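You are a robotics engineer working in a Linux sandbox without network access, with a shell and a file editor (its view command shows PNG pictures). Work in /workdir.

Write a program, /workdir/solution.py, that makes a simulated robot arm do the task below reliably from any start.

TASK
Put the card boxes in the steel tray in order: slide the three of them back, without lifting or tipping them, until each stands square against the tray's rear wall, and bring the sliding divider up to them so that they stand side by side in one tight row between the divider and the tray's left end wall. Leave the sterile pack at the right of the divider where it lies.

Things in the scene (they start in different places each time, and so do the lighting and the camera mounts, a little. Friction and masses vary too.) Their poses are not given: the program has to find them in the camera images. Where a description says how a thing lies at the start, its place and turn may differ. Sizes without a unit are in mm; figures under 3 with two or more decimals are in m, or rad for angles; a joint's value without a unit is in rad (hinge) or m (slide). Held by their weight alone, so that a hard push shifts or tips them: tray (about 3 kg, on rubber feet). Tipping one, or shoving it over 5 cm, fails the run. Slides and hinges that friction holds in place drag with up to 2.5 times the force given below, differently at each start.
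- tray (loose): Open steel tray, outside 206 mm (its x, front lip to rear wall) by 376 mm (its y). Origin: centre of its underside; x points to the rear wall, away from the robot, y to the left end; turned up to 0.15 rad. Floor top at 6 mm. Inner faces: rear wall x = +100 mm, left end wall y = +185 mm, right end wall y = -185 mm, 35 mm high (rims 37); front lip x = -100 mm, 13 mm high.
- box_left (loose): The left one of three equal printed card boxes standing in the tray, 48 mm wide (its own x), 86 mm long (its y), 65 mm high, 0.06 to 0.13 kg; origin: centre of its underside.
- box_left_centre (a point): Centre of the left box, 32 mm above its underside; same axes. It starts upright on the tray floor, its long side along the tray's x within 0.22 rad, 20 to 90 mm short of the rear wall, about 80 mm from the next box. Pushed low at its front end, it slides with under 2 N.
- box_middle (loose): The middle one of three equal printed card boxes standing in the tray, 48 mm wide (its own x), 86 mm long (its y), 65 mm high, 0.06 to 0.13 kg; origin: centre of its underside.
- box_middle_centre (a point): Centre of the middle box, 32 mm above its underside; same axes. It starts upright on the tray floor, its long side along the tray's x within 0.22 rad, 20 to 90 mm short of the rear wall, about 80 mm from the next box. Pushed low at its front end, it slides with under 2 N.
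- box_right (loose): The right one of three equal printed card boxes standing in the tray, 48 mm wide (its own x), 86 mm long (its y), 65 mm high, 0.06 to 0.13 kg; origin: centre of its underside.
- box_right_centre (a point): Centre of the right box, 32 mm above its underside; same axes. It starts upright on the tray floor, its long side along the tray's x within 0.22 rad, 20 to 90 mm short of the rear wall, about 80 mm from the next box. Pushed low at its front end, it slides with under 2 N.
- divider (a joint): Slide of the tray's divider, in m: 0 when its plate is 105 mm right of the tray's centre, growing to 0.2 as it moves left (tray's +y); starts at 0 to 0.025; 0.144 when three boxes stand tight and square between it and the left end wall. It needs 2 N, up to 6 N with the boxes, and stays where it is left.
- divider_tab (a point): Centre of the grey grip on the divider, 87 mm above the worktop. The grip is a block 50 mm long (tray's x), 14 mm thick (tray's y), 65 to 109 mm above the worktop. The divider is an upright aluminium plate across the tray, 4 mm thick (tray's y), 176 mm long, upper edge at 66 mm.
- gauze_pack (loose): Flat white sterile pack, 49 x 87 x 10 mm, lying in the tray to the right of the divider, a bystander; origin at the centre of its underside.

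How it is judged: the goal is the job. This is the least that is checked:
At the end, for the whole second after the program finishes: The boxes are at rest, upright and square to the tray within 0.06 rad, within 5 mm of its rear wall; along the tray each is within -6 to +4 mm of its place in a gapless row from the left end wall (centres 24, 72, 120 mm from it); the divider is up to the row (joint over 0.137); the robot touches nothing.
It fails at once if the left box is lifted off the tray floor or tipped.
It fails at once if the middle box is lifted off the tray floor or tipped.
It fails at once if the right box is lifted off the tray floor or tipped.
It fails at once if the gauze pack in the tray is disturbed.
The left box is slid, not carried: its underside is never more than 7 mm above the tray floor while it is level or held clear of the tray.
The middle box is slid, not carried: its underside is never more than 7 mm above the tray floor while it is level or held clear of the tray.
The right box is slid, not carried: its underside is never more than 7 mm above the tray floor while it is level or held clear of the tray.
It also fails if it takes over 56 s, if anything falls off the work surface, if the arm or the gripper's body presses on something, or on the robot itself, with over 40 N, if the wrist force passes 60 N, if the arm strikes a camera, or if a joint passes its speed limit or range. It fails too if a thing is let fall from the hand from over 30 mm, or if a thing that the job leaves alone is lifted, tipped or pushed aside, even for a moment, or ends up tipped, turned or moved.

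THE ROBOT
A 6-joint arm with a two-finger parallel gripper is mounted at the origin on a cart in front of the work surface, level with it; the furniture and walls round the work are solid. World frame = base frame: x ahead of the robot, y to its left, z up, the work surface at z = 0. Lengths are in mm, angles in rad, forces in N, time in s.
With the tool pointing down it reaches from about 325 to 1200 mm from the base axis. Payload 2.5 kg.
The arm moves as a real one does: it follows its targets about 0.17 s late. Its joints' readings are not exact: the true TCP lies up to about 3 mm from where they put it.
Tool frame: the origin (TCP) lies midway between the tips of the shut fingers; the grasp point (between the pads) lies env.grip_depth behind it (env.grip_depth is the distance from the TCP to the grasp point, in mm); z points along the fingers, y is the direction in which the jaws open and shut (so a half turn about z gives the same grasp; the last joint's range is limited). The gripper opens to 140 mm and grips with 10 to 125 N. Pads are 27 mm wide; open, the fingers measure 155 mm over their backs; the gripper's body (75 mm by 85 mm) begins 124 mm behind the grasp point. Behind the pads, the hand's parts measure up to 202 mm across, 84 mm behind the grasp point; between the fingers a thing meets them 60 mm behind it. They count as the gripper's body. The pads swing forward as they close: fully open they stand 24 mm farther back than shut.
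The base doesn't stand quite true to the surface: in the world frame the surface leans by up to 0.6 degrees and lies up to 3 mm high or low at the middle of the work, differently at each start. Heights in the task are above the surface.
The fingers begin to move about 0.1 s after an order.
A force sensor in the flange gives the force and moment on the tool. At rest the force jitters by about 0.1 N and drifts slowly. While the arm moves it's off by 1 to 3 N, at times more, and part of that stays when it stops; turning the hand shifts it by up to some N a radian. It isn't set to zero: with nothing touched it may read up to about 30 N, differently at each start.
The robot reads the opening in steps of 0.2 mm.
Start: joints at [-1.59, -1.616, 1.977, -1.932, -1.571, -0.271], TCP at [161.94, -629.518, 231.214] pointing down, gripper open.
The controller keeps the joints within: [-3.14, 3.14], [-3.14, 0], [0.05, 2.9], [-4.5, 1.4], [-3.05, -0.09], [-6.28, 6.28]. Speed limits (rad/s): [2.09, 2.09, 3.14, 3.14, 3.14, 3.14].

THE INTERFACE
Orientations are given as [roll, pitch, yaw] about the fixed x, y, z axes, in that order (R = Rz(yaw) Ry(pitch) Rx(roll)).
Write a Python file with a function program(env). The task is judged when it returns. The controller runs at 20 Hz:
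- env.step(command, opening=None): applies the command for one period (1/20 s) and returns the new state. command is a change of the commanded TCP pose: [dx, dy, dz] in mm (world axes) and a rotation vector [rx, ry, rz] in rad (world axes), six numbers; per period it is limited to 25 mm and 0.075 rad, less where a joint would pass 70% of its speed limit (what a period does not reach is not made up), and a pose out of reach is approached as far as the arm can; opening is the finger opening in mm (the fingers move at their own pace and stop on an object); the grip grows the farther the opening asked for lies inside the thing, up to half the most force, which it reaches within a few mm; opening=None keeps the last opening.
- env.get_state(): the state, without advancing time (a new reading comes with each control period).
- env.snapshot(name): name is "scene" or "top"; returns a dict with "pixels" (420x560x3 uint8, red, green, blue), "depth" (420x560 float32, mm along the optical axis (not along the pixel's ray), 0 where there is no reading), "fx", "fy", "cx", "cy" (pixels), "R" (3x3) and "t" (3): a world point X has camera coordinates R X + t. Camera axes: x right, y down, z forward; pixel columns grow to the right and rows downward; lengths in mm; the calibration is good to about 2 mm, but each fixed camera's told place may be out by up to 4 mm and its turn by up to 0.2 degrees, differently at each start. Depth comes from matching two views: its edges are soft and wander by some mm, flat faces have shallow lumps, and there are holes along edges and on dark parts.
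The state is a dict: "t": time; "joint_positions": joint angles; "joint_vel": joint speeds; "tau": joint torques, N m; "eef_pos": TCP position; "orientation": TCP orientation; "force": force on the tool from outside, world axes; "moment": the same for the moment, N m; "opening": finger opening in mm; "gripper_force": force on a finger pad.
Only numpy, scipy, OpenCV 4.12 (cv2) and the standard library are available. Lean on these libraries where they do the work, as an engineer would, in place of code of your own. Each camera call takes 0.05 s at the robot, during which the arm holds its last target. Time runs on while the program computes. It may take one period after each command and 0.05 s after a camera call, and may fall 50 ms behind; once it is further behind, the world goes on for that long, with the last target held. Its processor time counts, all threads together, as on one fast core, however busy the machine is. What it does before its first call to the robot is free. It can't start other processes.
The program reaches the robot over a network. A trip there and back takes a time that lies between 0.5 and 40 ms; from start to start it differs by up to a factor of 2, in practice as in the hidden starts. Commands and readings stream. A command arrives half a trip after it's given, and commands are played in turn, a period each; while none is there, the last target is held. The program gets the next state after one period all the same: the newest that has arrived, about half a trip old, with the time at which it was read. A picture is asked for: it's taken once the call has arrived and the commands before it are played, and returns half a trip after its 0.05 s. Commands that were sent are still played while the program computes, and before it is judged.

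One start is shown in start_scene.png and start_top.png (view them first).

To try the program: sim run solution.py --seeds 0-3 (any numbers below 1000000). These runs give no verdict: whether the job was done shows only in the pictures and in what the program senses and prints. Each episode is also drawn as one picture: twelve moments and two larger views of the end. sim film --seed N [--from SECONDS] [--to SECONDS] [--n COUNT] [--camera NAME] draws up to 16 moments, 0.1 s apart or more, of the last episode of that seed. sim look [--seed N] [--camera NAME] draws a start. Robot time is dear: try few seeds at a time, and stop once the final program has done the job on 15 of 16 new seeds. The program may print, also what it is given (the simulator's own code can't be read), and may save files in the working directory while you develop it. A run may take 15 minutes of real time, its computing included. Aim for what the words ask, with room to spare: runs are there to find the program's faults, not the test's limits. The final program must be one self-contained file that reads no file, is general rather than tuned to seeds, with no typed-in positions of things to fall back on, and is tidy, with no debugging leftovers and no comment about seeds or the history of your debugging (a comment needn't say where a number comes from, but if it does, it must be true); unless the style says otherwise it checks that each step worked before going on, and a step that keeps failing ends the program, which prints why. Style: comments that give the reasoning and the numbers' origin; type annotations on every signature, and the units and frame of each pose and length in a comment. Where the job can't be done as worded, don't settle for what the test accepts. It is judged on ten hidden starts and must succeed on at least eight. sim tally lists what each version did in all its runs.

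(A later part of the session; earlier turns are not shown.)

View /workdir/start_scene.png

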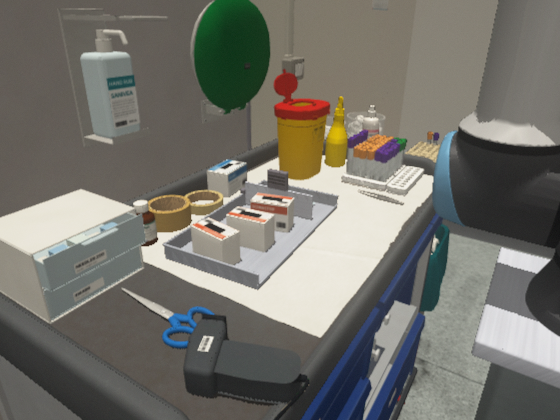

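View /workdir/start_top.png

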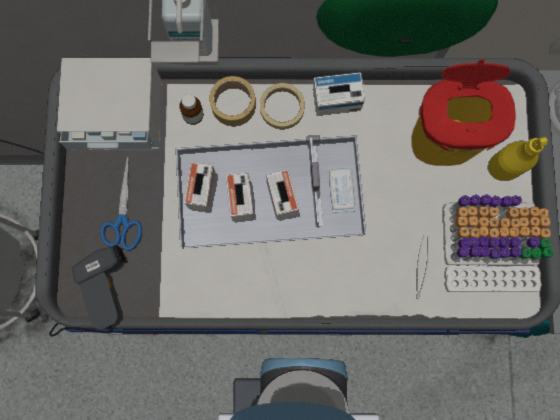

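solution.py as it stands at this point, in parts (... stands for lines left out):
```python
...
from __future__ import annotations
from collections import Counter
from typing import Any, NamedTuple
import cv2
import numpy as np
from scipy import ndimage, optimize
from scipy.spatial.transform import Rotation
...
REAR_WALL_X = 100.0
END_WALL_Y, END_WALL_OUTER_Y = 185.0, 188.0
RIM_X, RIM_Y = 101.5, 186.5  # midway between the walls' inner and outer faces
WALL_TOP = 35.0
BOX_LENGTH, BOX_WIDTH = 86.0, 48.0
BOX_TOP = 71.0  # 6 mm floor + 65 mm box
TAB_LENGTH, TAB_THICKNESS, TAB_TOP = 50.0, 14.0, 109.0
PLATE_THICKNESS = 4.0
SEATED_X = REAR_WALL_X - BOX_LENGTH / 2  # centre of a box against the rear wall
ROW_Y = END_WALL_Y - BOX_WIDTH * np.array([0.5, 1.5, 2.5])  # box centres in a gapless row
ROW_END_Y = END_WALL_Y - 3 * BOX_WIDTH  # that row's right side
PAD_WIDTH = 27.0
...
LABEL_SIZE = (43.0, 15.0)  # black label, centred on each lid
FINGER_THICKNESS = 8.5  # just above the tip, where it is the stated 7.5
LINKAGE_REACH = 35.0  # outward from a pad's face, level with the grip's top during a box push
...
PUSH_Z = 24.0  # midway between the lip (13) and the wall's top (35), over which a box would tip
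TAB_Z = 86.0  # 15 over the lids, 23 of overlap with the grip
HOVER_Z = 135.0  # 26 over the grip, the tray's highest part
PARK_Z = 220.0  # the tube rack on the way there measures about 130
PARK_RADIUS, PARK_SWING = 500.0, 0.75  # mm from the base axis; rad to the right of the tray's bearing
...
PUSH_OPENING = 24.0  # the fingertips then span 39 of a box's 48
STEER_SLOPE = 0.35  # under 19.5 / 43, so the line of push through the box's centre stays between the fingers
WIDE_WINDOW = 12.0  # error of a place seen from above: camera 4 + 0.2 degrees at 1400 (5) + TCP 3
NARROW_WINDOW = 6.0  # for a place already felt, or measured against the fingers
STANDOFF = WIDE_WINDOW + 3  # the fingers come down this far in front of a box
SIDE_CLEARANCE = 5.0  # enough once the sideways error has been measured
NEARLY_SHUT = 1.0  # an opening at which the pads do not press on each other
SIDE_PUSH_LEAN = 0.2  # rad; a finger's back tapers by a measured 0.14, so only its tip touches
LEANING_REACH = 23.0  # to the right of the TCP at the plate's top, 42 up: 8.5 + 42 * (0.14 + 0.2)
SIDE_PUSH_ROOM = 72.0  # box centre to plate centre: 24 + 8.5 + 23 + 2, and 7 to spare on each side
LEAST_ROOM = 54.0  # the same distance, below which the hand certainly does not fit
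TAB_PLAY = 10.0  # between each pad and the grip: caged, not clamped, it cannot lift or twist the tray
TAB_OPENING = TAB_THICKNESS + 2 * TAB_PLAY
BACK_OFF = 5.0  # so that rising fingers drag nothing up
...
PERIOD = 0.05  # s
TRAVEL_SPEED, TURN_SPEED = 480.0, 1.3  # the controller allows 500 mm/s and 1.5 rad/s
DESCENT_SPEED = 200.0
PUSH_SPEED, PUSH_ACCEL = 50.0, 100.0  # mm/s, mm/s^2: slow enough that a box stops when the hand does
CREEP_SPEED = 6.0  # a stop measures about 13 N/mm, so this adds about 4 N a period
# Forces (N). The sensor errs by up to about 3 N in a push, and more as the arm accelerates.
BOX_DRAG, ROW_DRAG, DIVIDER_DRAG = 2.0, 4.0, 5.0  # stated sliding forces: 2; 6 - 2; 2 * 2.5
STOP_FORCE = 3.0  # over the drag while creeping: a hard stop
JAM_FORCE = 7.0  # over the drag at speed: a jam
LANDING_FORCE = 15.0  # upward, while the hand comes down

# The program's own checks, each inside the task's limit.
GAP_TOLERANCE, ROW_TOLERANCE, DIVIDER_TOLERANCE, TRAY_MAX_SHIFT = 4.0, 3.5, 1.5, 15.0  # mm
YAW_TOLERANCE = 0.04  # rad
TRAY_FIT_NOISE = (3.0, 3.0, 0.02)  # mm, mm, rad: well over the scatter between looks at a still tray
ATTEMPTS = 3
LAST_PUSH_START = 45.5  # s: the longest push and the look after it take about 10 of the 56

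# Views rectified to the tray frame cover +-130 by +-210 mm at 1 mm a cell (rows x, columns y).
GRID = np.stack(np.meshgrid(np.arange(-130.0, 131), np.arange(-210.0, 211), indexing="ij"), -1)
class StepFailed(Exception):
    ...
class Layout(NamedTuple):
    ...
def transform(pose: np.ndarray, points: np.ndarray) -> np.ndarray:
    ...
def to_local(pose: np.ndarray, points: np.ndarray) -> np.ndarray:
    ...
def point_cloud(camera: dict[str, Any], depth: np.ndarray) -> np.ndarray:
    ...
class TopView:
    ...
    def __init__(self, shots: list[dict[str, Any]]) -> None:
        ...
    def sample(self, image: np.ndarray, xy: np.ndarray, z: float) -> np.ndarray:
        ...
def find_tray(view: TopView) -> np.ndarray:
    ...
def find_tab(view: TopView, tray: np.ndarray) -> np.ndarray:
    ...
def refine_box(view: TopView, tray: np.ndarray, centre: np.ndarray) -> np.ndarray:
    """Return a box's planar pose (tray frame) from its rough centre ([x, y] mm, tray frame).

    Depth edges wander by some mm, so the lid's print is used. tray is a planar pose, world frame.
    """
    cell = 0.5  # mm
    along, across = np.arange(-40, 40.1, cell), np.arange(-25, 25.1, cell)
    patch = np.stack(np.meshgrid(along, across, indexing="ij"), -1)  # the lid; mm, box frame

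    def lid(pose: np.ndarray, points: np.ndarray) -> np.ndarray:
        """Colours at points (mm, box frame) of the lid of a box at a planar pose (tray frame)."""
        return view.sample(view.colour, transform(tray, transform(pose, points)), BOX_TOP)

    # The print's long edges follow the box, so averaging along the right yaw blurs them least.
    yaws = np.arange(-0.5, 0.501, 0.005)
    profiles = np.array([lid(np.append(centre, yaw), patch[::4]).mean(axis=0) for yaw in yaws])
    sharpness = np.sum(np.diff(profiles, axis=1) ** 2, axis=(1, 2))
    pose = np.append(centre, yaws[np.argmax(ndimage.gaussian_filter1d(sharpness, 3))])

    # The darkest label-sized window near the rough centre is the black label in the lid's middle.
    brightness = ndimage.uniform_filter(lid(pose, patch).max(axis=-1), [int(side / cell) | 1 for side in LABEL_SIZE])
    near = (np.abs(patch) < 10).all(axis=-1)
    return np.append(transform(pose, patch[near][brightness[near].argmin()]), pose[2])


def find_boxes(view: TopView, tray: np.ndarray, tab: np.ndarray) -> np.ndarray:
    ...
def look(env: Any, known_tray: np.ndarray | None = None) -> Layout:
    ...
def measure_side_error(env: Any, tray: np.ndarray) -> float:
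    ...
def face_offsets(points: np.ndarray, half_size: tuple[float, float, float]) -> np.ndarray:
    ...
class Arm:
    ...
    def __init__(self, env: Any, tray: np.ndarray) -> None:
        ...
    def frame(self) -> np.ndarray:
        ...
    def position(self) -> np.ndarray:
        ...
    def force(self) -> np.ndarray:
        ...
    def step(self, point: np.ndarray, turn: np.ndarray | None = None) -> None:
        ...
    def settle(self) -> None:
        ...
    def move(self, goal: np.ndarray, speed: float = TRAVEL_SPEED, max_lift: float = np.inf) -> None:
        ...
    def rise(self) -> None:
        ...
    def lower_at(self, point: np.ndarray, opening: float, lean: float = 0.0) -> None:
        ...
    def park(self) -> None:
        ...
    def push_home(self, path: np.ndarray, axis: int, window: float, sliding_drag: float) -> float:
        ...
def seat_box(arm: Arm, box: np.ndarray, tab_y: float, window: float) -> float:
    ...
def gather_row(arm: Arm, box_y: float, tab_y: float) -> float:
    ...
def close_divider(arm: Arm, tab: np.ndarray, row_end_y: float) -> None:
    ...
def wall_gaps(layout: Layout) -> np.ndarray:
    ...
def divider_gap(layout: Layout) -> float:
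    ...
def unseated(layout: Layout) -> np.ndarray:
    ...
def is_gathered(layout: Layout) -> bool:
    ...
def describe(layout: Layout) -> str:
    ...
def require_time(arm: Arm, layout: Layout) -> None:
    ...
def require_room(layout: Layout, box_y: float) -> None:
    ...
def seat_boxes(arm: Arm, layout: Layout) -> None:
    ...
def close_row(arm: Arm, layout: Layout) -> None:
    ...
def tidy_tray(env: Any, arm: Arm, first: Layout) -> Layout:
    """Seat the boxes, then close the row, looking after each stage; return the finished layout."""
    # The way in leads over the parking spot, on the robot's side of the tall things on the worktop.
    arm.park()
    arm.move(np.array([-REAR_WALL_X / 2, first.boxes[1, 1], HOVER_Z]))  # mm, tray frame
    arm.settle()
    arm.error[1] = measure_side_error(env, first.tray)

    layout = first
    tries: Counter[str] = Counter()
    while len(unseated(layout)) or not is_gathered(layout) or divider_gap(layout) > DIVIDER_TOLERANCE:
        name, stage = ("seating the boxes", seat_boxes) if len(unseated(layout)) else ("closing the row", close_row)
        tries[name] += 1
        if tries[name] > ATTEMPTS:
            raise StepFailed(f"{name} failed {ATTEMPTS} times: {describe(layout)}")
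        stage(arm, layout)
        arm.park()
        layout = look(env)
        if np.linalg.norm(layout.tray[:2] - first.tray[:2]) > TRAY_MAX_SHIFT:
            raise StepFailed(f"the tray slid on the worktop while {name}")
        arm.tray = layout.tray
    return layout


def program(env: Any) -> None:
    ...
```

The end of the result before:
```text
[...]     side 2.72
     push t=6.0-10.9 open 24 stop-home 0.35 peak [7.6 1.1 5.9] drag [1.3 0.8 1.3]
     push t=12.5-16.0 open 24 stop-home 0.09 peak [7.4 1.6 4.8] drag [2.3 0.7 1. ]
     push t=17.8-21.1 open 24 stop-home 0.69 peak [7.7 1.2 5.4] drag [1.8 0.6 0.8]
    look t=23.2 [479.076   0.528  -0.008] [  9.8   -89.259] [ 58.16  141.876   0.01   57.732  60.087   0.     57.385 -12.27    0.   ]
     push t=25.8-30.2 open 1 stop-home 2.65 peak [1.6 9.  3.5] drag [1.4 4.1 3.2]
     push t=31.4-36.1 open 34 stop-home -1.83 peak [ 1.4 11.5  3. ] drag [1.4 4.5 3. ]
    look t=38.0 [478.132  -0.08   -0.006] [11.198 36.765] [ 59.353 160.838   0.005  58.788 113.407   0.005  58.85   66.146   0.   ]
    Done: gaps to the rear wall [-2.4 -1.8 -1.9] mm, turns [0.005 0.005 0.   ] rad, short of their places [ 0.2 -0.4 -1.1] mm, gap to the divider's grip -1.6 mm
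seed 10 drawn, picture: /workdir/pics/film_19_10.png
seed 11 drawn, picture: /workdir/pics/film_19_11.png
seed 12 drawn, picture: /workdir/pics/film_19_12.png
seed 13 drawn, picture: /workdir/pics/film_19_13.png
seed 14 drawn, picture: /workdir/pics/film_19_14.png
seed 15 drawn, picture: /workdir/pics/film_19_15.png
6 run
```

```bash
cd /workdir; python3 - <<'E'
s=open('solution.py').read()
def rep(a,b):
    global s
    assert s.count(a)==1,a
    s=s.replace(a,b)
rep("        arm.park()\n        layout = look(env)\n","        arm.park()\n        layout = look(env, layout.tray)\n")
rep("yaws = np.arange(-0.5, 0.501, 0.005)","yaws = np.arange(-0.75, 0.751, 0.005)  # rad: boxes can start turned well past the stated 0.22")
rep("4.0, 3.5, 1.5, 15.0","4.0, 3.5, 2.0, 15.0")
open('solution.py','w').write(s)
E
cat > audit.py <<'E'
import pickle,sys
from solution import *
np.set_printoptions(precision=2,suppress=True,linewidth=200)
def G(xs,ys): return np.stack(np.meshgrid(xs,ys,indexing='ij'),-1)
rows=[];strips=[]
for f in sys.argv[1:]:
    REC,LOG=pickle.load(open(f,'rb'));tray=REC[0][0][0];a,b=TopView([REC[0][1]]),TopView([REC[-1][1]])
    g=transform(tray,G(np.arange(-90,90.),np.arange(-176,-122.)))
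    A,B=[v.sample(v.colour,g,14).mean(-1) for v in(a,b)]
    print(f,'gauze shift',cv2.findTransformECC(A,B,np.eye(2,3,dtype=np.float32),cv2.MOTION_TRANSLATION)[1][:,2])
    rows.append(np.hstack([a.colour[40:330,:,::-1],b.colour[40:330,:,::-1],np.clip(abs(a.colour-b.colour)[40:330]*5,0,255)]).astype(np.uint8))
    parts=[]
    for yc,z in((186.5,36),(36,66),(-186.5,36)):
        o=np.clip(b.sample(b.colour,transform(tray,G(np.arange(-30,-75,-.5),yc-np.arange(-20,20,.1))),z),0,255).astype(np.uint8)[...,::-1].copy()
        o[:30,200]=(0,255,0)
        if yc==36:o[:30,240]=(0,0,255)
        o[-3:]=0;o[:,-3:]=0;parts.append(o)
    strips.append(np.hstack(parts))
cv2.imwrite('v1.png',np.vstack(rows));cv2.imwrite('v2.png',np.vstack(strips))
E
python3 audit.py data/r_*; sim film --seed 14 --from 24.5 --to 36.5 --n 16 --camera scene
```

View /workdir/v1.png

View /workdir/v2.png

```text
data/r_478_0.pkl gauze shift [1.7  6.91]
data/r_490_-1.pkl gauze shift [ 0.02 -0.01]
data/r_510_93.pkl gauze shift [3.68 8.18]
data/r_512_43.pkl gauze shift [0.11 0.19]
data/r_541_-23.pkl gauze shift [ 1.14 -0.71]
data/r_570_66.pkl gauze shift [13.92 24.59]
picture: /workdir/pics/part_0_14.png
```

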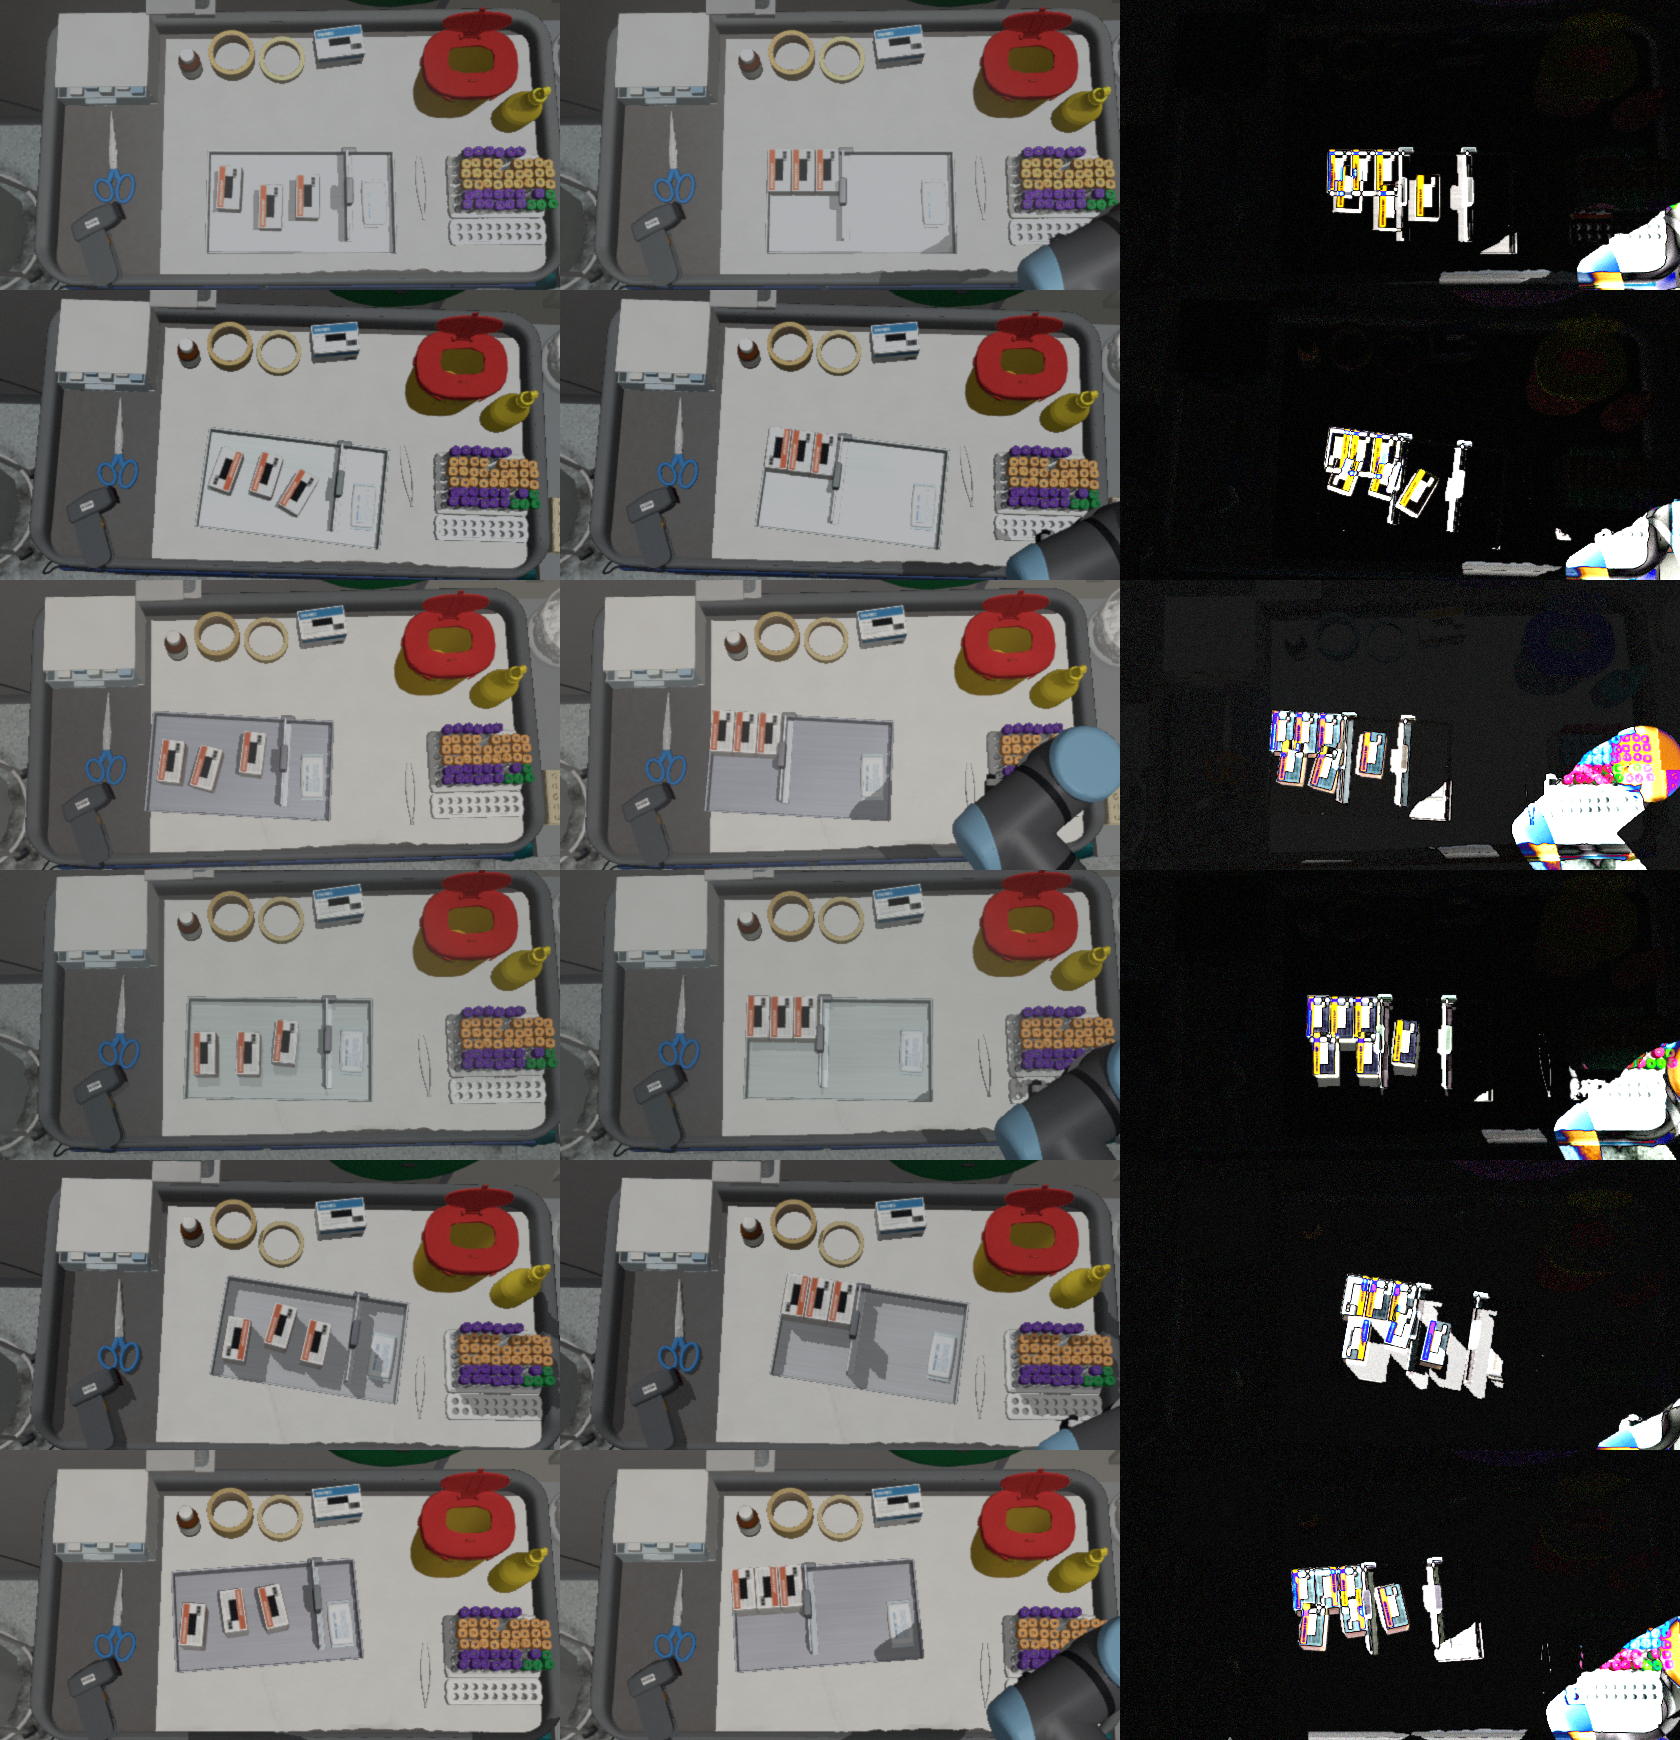

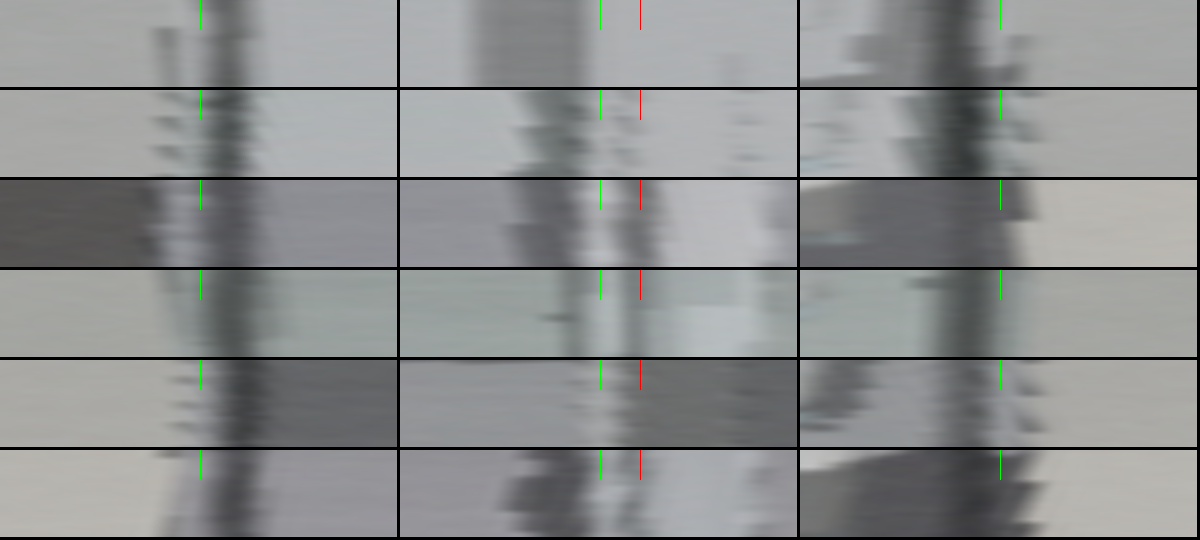

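View /workdir/pics/part_0_14.png

```bash
cd /workdir; sed -n 1,95p solution.py; sed -n '/def push_home/,$p' solution.py; awk 'length>120' solution.py
```

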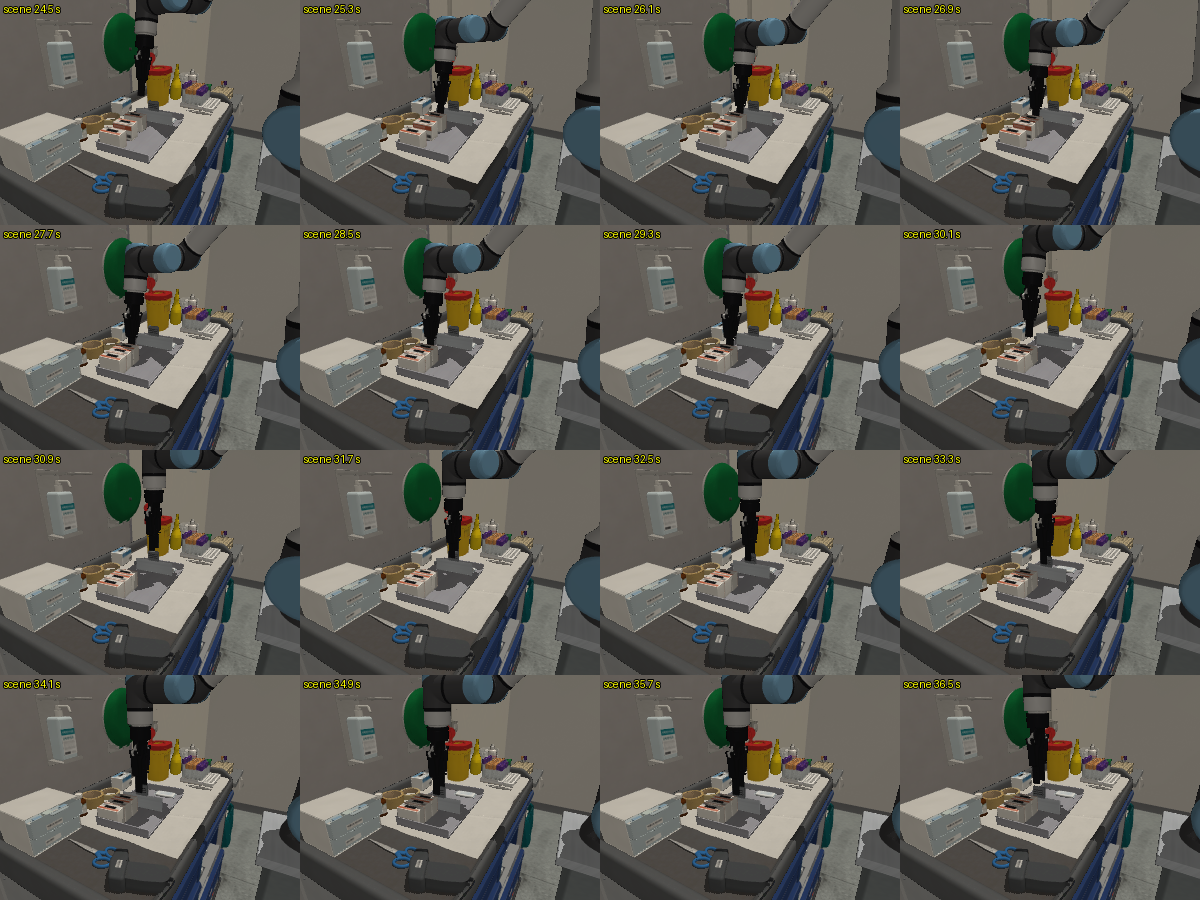

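```text
"""Square three card boxes against a tray's rear wall and close the row with the divider.

  1. Push each box back, low on its front end, until the rear wall is felt.
  2. Push the right box, low on its side, until the row is felt against the left end wall.
  3. Slide the divider up until it touches the row.
The divider does not do the sweeping: its grip overhangs the plate by 5 mm and meets only the
top front corner of the right box, which skews a loose row and could tip it.

Units: mm, rad, N, s. Frames:
  world  the robot's base; z up, worktop at z = 0.
  tray   origin under the tray's centre, x to the rear wall, y to the left end, z up.
A planar pose is the array [x mm, y mm, yaw rad]. Heights are above the worktop.
"""
from __future__ import annotations

from collections import Counter
from typing import Any, NamedTuple

import cv2
import numpy as np
from scipy import ndimage, optimize
from scipy.spatial.transform import Rotation

# Sizes from the task description (mm, tray frame).
REAR_WALL_X = 100.0
END_WALL_Y, END_WALL_OUTER_Y = 185.0, 188.0
RIM_X, RIM_Y = 101.5, 186.5  # midway between the walls' inner and outer faces
WALL_TOP = 35.0
BOX_LENGTH, BOX_WIDTH = 86.0, 48.0
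BOX_TOP = 71.0  # 6 mm floor + 65 mm box
TAB_LENGTH, TAB_THICKNESS, TAB_TOP = 50.0, 14.0, 109.0
PLATE_THICKNESS = 4.0
SEATED_X = REAR_WALL_X - BOX_LENGTH / 2  # centre of a box against the rear wall
ROW_Y = END_WALL_Y - BOX_WIDTH * np.array([0.5, 1.5, 2.5])  # box centres in a gapless row
ROW_END_Y = END_WALL_Y - 3 * BOX_WIDTH  # that row's right side
PAD_WIDTH = 27.0

# Sizes measured in the camera images (mm).
LABEL_SIZE = (43.0, 15.0)  # black label, centred on each lid
FINGER_THICKNESS = 8.5  # just above the tip, where it is the stated 7.5
LINKAGE_REACH = 35.0  # outward from a pad's face, level with the grip's top during a box push

# Fingertip heights (mm). The worktop's offset and lean and the TCP's error add up to about 8 mm.
PUSH_Z = 24.0  # midway between the lip (13) and the wall's top (35), over which a box would tip
TAB_Z = 86.0  # 15 over the lids, 23 of overlap with the grip
HOVER_Z = 135.0  # 26 over the grip, the tray's highest part
PARK_Z = 220.0  # the tube rack on the way there measures about 130
PARK_RADIUS, PARK_SWING = 500.0, 0.75  # mm from the base axis; rad to the right of the tray's bearing

# Pushing geometry (mm, tray axes).
PUSH_OPENING = 24.0  # the fingertips then span 39 of a box's 48
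STEER_SLOPE = 0.35  # under 19.5 / 43, so the line of push through the box's centre stays between the fingers
WIDE_WINDOW = 12.0  # error of a place seen from above: camera 4 + 0.2 degrees at 1400 (5) + TCP 3
NARROW_WINDOW = 6.0  # for a place already felt, or measured against the fingers
STANDOFF = WIDE_WINDOW + 3  # the fingers come down this far in front of a box
SIDE_CLEARANCE = 5.0  # enough once the sideways error has been measured
NEARLY_SHUT = 1.0  # an opening at which the pads do not press on each other
SIDE_PUSH_LEAN = 0.2  # rad; a finger's back tapers by a measured 0.14, so only its tip touches
LEANING_REACH = 23.0  # to the right of the TCP at the plate's top, 42 up: 8.5 + 42 * (0.14 + 0.2)
SIDE_PUSH_ROOM = 72.0  # box centre to plate centre: 24 + 8.5 + 23 + 2, and 7 to spare on each side
LEAST_ROOM = 54.0  # the same distance, below which the hand certainly does not fit
TAB_PLAY = 10.0  # between each pad and the grip: caged, not clamped, it cannot lift or twist the tray
TAB_OPENING = TAB_THICKNESS + 2 * TAB_PLAY
BACK_OFF = 5.0  # so that rising fingers drag nothing up

# Speeds (mm/s unless marked).
PERIOD = 0.05  # s
TRAVEL_SPEED, TURN_SPEED = 480.0, 1.3  # the controller allows 500 mm/s and 1.5 rad/s
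DESCENT_SPEED = 200.0
PUSH_SPEED, PUSH_ACCEL = 50.0, 100.0  # mm/s, mm/s^2: slow enough that a box stops when the hand does
CREEP_SPEED = 6.0  # a stop measures about 13 N/mm, so this adds about 4 N a period

# Forces (N). The sensor errs by up to about 3 N in a push, and more as the arm accelerates.
BOX_DRAG, ROW_DRAG, DIVIDER_DRAG = 2.0, 4.0, 5.0  # stated sliding forces: 2; 6 - 2; 2 * 2.5
STOP_FORCE = 3.0  # over the drag while creeping: a hard stop
JAM_FORCE = 7.0  # over the drag at speed: a jam
LANDING_FORCE = 15.0  # upward, while the hand comes down

# The program's own checks, each inside the task's limit.
GAP_TOLERANCE, ROW_TOLERANCE, DIVIDER_TOLERANCE, TRAY_MAX_SHIFT = 4.0, 3.5, 2.0, 15.0  # mm
YAW_TOLERANCE = 0.04  # rad
TRAY_FIT_NOISE = (3.0, 3.0, 0.02)  # mm, mm, rad: well over the scatter between looks at a still tray
ATTEMPTS = 3
LAST_PUSH_START = 45.5  # s: the longest push and the look after it take about 10 of the 56

# Views rectified to the tray frame cover +-130 by +-210 mm at 1 mm a cell (rows x, columns y).
GRID = np.stack(np.meshgrid(np.arange(-130.0, 131), np.arange(-210.0, 211), indexing="ij"), -1)


class StepFailed(Exception):
    """A step did not work; the message says why."""


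class Layout(NamedTuple):
    """What one look from above found."""
    def push_home(self, path: np.ndarray, axis: int, window: float, sliding_drag: float) -> float:
        """Push along a path (n, 3; mm, tray frame) until a hard stop is felt, then back off and rise.

        The path advances along the tray axis given (0: x, 1: y), and the stop is expected within
        window (mm) of its end. A jam ends the push too. sliding_drag (N) is what free sliding may take.
        Returns how far past the path's end the hand stopped (mm along the axis; negative if short).
        """
        place, home = path[0, axis], path[-1, axis]  # mm along the axis
        rest = self.force()[axis]
        drags, speed, stopped = [0.0], 0.0, False
        while not stopped and place < home + WIDE_WINDOW:
            # Speed up, then brake so as to enter the window at creeping speed.
            run_left = max(home - window - place, 0.0)
            speed = min(speed + PUSH_ACCEL * PERIOD, PUSH_SPEED, np.sqrt(CREEP_SPEED**2 + 2 * PUSH_ACCEL * run_left))
            place += speed * PERIOD
            point = np.array([np.interp(place, path[:, axis], column) for column in path.T])
            point[axis] = place
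            self.step(point)
            drag = rest - self.force()[axis]
            if run_left > 0:
                stopped = drag > sliding_drag + JAM_FORCE
            else:
                # The last second's drag is allowed for, so that sensor drift is not taken for the stop.
                stopped = drag > max(sliding_drag, np.median(drags[-20:])) + STOP_FORCE
            drags.append(drag)
        # The target runs ahead of the arm, so it is taken back at once, before more force builds up.
        reached = self.position()[axis]
        point[axis] = reached - 1.0
        self.step(point)
        point[axis] = reached - BACK_OFF
        self.move(point)
        self.rise()
        if not stopped:
            raise StepFailed(f"no stop was felt within {WIDE_WINDOW:.0f} mm of {path[-1].round()} mm in the tray")
        return float(reached - home)


# ---------------------------------------------------------------- the job


def seat_box(arm: Arm, box: np.ndarray, tab_y: float, window: float) -> float:
    """Push a box (planar pose, tray frame) square against the rear wall; the grip is at tab_y (mm, tray frame).

    The edges of the two parted fingers push the front end, and two contacts turn it square.
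    window and the result (mm, tray's x) are those of Arm.push_home.
    """
    front_x, front_y = transform(box, np.array([-BOX_LENGTH / 2, 0.0]))
    # The pads (y, mm) go either side of the end's middle, unless the left finger would meet
    # the end wall or the right finger's linkage the divider's grip.
    left_limit = END_WALL_Y - FINGER_THICKNESS - SIDE_CLEARANCE
    right_limit = tab_y + TAB_THICKNESS / 2 + LINKAGE_REACH + SIDE_CLEARANCE
    right_pad = max(front_y - PUSH_OPENING / 2, right_limit)
    left_pad = np.clip(front_y + PUSH_OPENING / 2, right_pad + NEARLY_SHUT, left_limit)
    opening = float(left_pad - right_pad)
    start_y = (left_pad + right_pad) / 2
    home_x = SEATED_X - BOX_LENGTH / 2 - PAD_WIDTH / 2
    touch_x = min(front_x - PAD_WIDTH / 2 - BOX_WIDTH / 2 * abs(np.sin(box[2])), home_x - 2)
    # Steering the front end into line with the centre squares the box before it reaches the
    # wall, where it could wedge between one finger and one corner. A box close to the divider
    # is steered on to the left, as far as its run allows, to make room for the side push.
    goal_y = max(box[1], min(tab_y + SIDE_PUSH_ROOM, front_y + STEER_SLOPE * (home_x - touch_x)))
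    end_y = np.clip(start_y + goal_y - front_y, right_limit + opening / 2, left_limit - opening / 2)
    steered_x = np.clip(touch_x + abs(end_y - start_y) / STEER_SLOPE, touch_x + 1, home_x - 1)
    path = np.array(
        [
            [touch_x - STANDOFF, start_y, PUSH_Z],
            [touch_x, start_y, PUSH_Z],
            [steered_x, end_y, PUSH_Z],
            [home_x, end_y, PUSH_Z],
        ]
    )  # mm, tray frame
    arm.lower_at(path[0], opening)
    return arm.push_home(path, 0, window, BOX_DRAG)


def gather_row(arm: Arm, box_y: float, tab_y: float) -> float:
    """Push the right box (centre at box_y) left, and the others with it; the divider is at tab_y.

    Returns the y at which the row's right side stopped. All are mm in the tray frame.
    """
    # The shut fingers come down in the middle of the gap between the box and the plate.
    nearest_y = box_y - BOX_WIDTH / 2 - FINGER_THICKNESS
    farthest_y = tab_y + PLATE_THICKNESS / 2 + LEANING_REACH
    start = np.array([SEATED_X, (nearest_y + farthest_y) / 2, PUSH_Z])
    home = np.array([SEATED_X, ROW_END_Y - FINGER_THICKNESS, PUSH_Z])
    arm.lower_at(start, NEARLY_SHUT, SIDE_PUSH_LEAN)
    return ROW_END_Y + arm.push_home(np.array([start, home]), 1, NARROW_WINDOW, ROW_DRAG)


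def close_divider(arm: Arm, tab: np.ndarray, row_end_y: float) -> None:
    """Slide the divider (grip at [x, y]) up to the row's right side at row_end_y (mm, tray frame)."""
    start = np.append(tab, TAB_Z)
    home = np.array([tab[0], row_end_y - TAB_THICKNESS / 2 + TAB_PLAY, TAB_Z])
    arm.lower_at(start, TAB_OPENING)
    arm.push_home(np.array([start, home]), 1, NARROW_WINDOW, DIVIDER_DRAG)


def wall_gaps(layout: Layout) -> np.ndarray:
    """Each box's distance from the rear wall (mm, tray's x)."""
    return SEATED_X - layout.boxes[:, 0]


def divider_gap(layout: Layout) -> float:
    """The distance from the divider's grip to the right box (mm, tray's y)."""
    return float(layout.boxes[2, 1] - layout.tab[1] - (BOX_WIDTH + TAB_THICKNESS) / 2)


def unseated(layout: Layout) -> np.ndarray:
    """The planar poses (tray frame) of the boxes that are not square against the rear wall."""
    return layout.boxes[(wall_gaps(layout) > GAP_TOLERANCE) | (np.abs(layout.boxes[:, 2]) > YAW_TOLERANCE)]


def is_gathered(layout: Layout) -> bool:
    """Whether the boxes fill their places in the row from the left end wall."""
    return bool(np.all(ROW_Y - layout.boxes[:, 1] < ROW_TOLERANCE))


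def describe(layout: Layout) -> str:
    """How far the layout is from the goal, boxes from left to right."""
    return (
        f"gaps to the rear wall {wall_gaps(layout).round(1)} mm, turns {layout.boxes[:, 2].round(3)} rad, "
        f"short of their places {(ROW_Y - layout.boxes[:, 1]).round(1)} mm, "
        f"gap to the divider's grip {divider_gap(layout):.1f} mm"
    )


def require_time(arm: Arm, layout: Layout) -> None:
    """Refuse to begin a push that might not end within the time limit."""
    if arm.state["t"] > LAST_PUSH_START:
        raise StepFailed(f"no time for another push; last seen: {describe(layout)}")


def require_room(layout: Layout, box_y: float) -> None:
    """Refuse to push the box at box_y (mm, tray frame) if the divider leaves the hand no room there."""
    if box_y - layout.tab[1] < LEAST_ROOM:
        raise StepFailed(f"the divider is too close to a box that needs another push: {describe(layout)}")


def seat_boxes(arm: Arm, layout: Layout) -> None:
    """Seat the boxes that need it, and learn the arm's error along the tray's x from the wall."""
    boxes = unseated(layout)
    require_room(layout, boxes[:, 1].min())
    overruns: list[float] = []  # mm, tray's x
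    # Front-most first, so that the fingers never come down beside a neighbour.
    for box in boxes[np.argsort(boxes[:, 0])]:
        require_time(arm, layout)
        # Once the wall has been felt, the creeping can begin closer to it.
        window = min(NARROW_WINDOW - max(overruns), WIDE_WINDOW) if overruns else WIDE_WINDOW
        overruns.append(seat_box(arm, box, layout.tab[1], window))
    # A jam can only stop a push short, so the farthest stop is the wall.
    if max(overruns) > -WIDE_WINDOW:
        arm.error[0] -= max(overruns)


def close_row(arm: Arm, layout: Layout) -> None:
    """Gather the boxes at the left end wall and bring the divider up to them."""
    box_y, row_end_y = layout.boxes[2, 1], ROW_END_Y  # mm, tray frame
    if not is_gathered(layout):
        require_room(layout, box_y)
        require_time(arm, layout)
        row_end_y = gather_row(arm, box_y, layout.tab[1])
    # A row that stopped short has jammed: the divider then waits until after another look.
    if row_end_y > ROW_END_Y - NARROW_WINDOW:
        require_time(arm, layout)
        close_divider(arm, layout.tab, row_end_y)


def tidy_tray(env: Any, arm: Arm, first: Layout) -> Layout:
    """Seat the boxes, then close the row, looking after each stage; return the finished layout."""
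    # The way in leads over the parking spot, on the robot's side of the tall things on the worktop.
    arm.park()
    arm.move(np.array([-REAR_WALL_X / 2, first.boxes[1, 1], HOVER_Z]))  # mm, tray frame
    arm.settle()
    arm.error[1] = measure_side_error(env, first.tray)

    layout = first
    tries: Counter[str] = Counter()
    while len(unseated(layout)) or not is_gathered(layout) or divider_gap(layout) > DIVIDER_TOLERANCE:
        name, stage = ("seating the boxes", seat_boxes) if len(unseated(layout)) else ("closing the row", close_row)
        tries[name] += 1
        if tries[name] > ATTEMPTS:
            raise StepFailed(f"{name} failed {ATTEMPTS} times: {describe(layout)}")
        stage(arm, layout)
        arm.park()
        layout = look(env, layout.tray)
        if np.linalg.norm(layout.tray[:2] - first.tray[:2]) > TRAY_MAX_SHIFT:
            raise StepFailed(f"the tray slid on the worktop while {name}")
        arm.tray = layout.tray
    return layout


def program(env: Any) -> None:
    """Do the job and print the outcome; after a failure the hand is lifted clear."""
    arm = None
    try:
        layout = look(env)
        arm = Arm(env, layout.tray)
        print(f"Done: {describe(tidy_tray(env, arm, layout))}")
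    except StepFailed as error:
        print(f"Stopped: {error}")
        if arm is not None:
            arm.rise()
```

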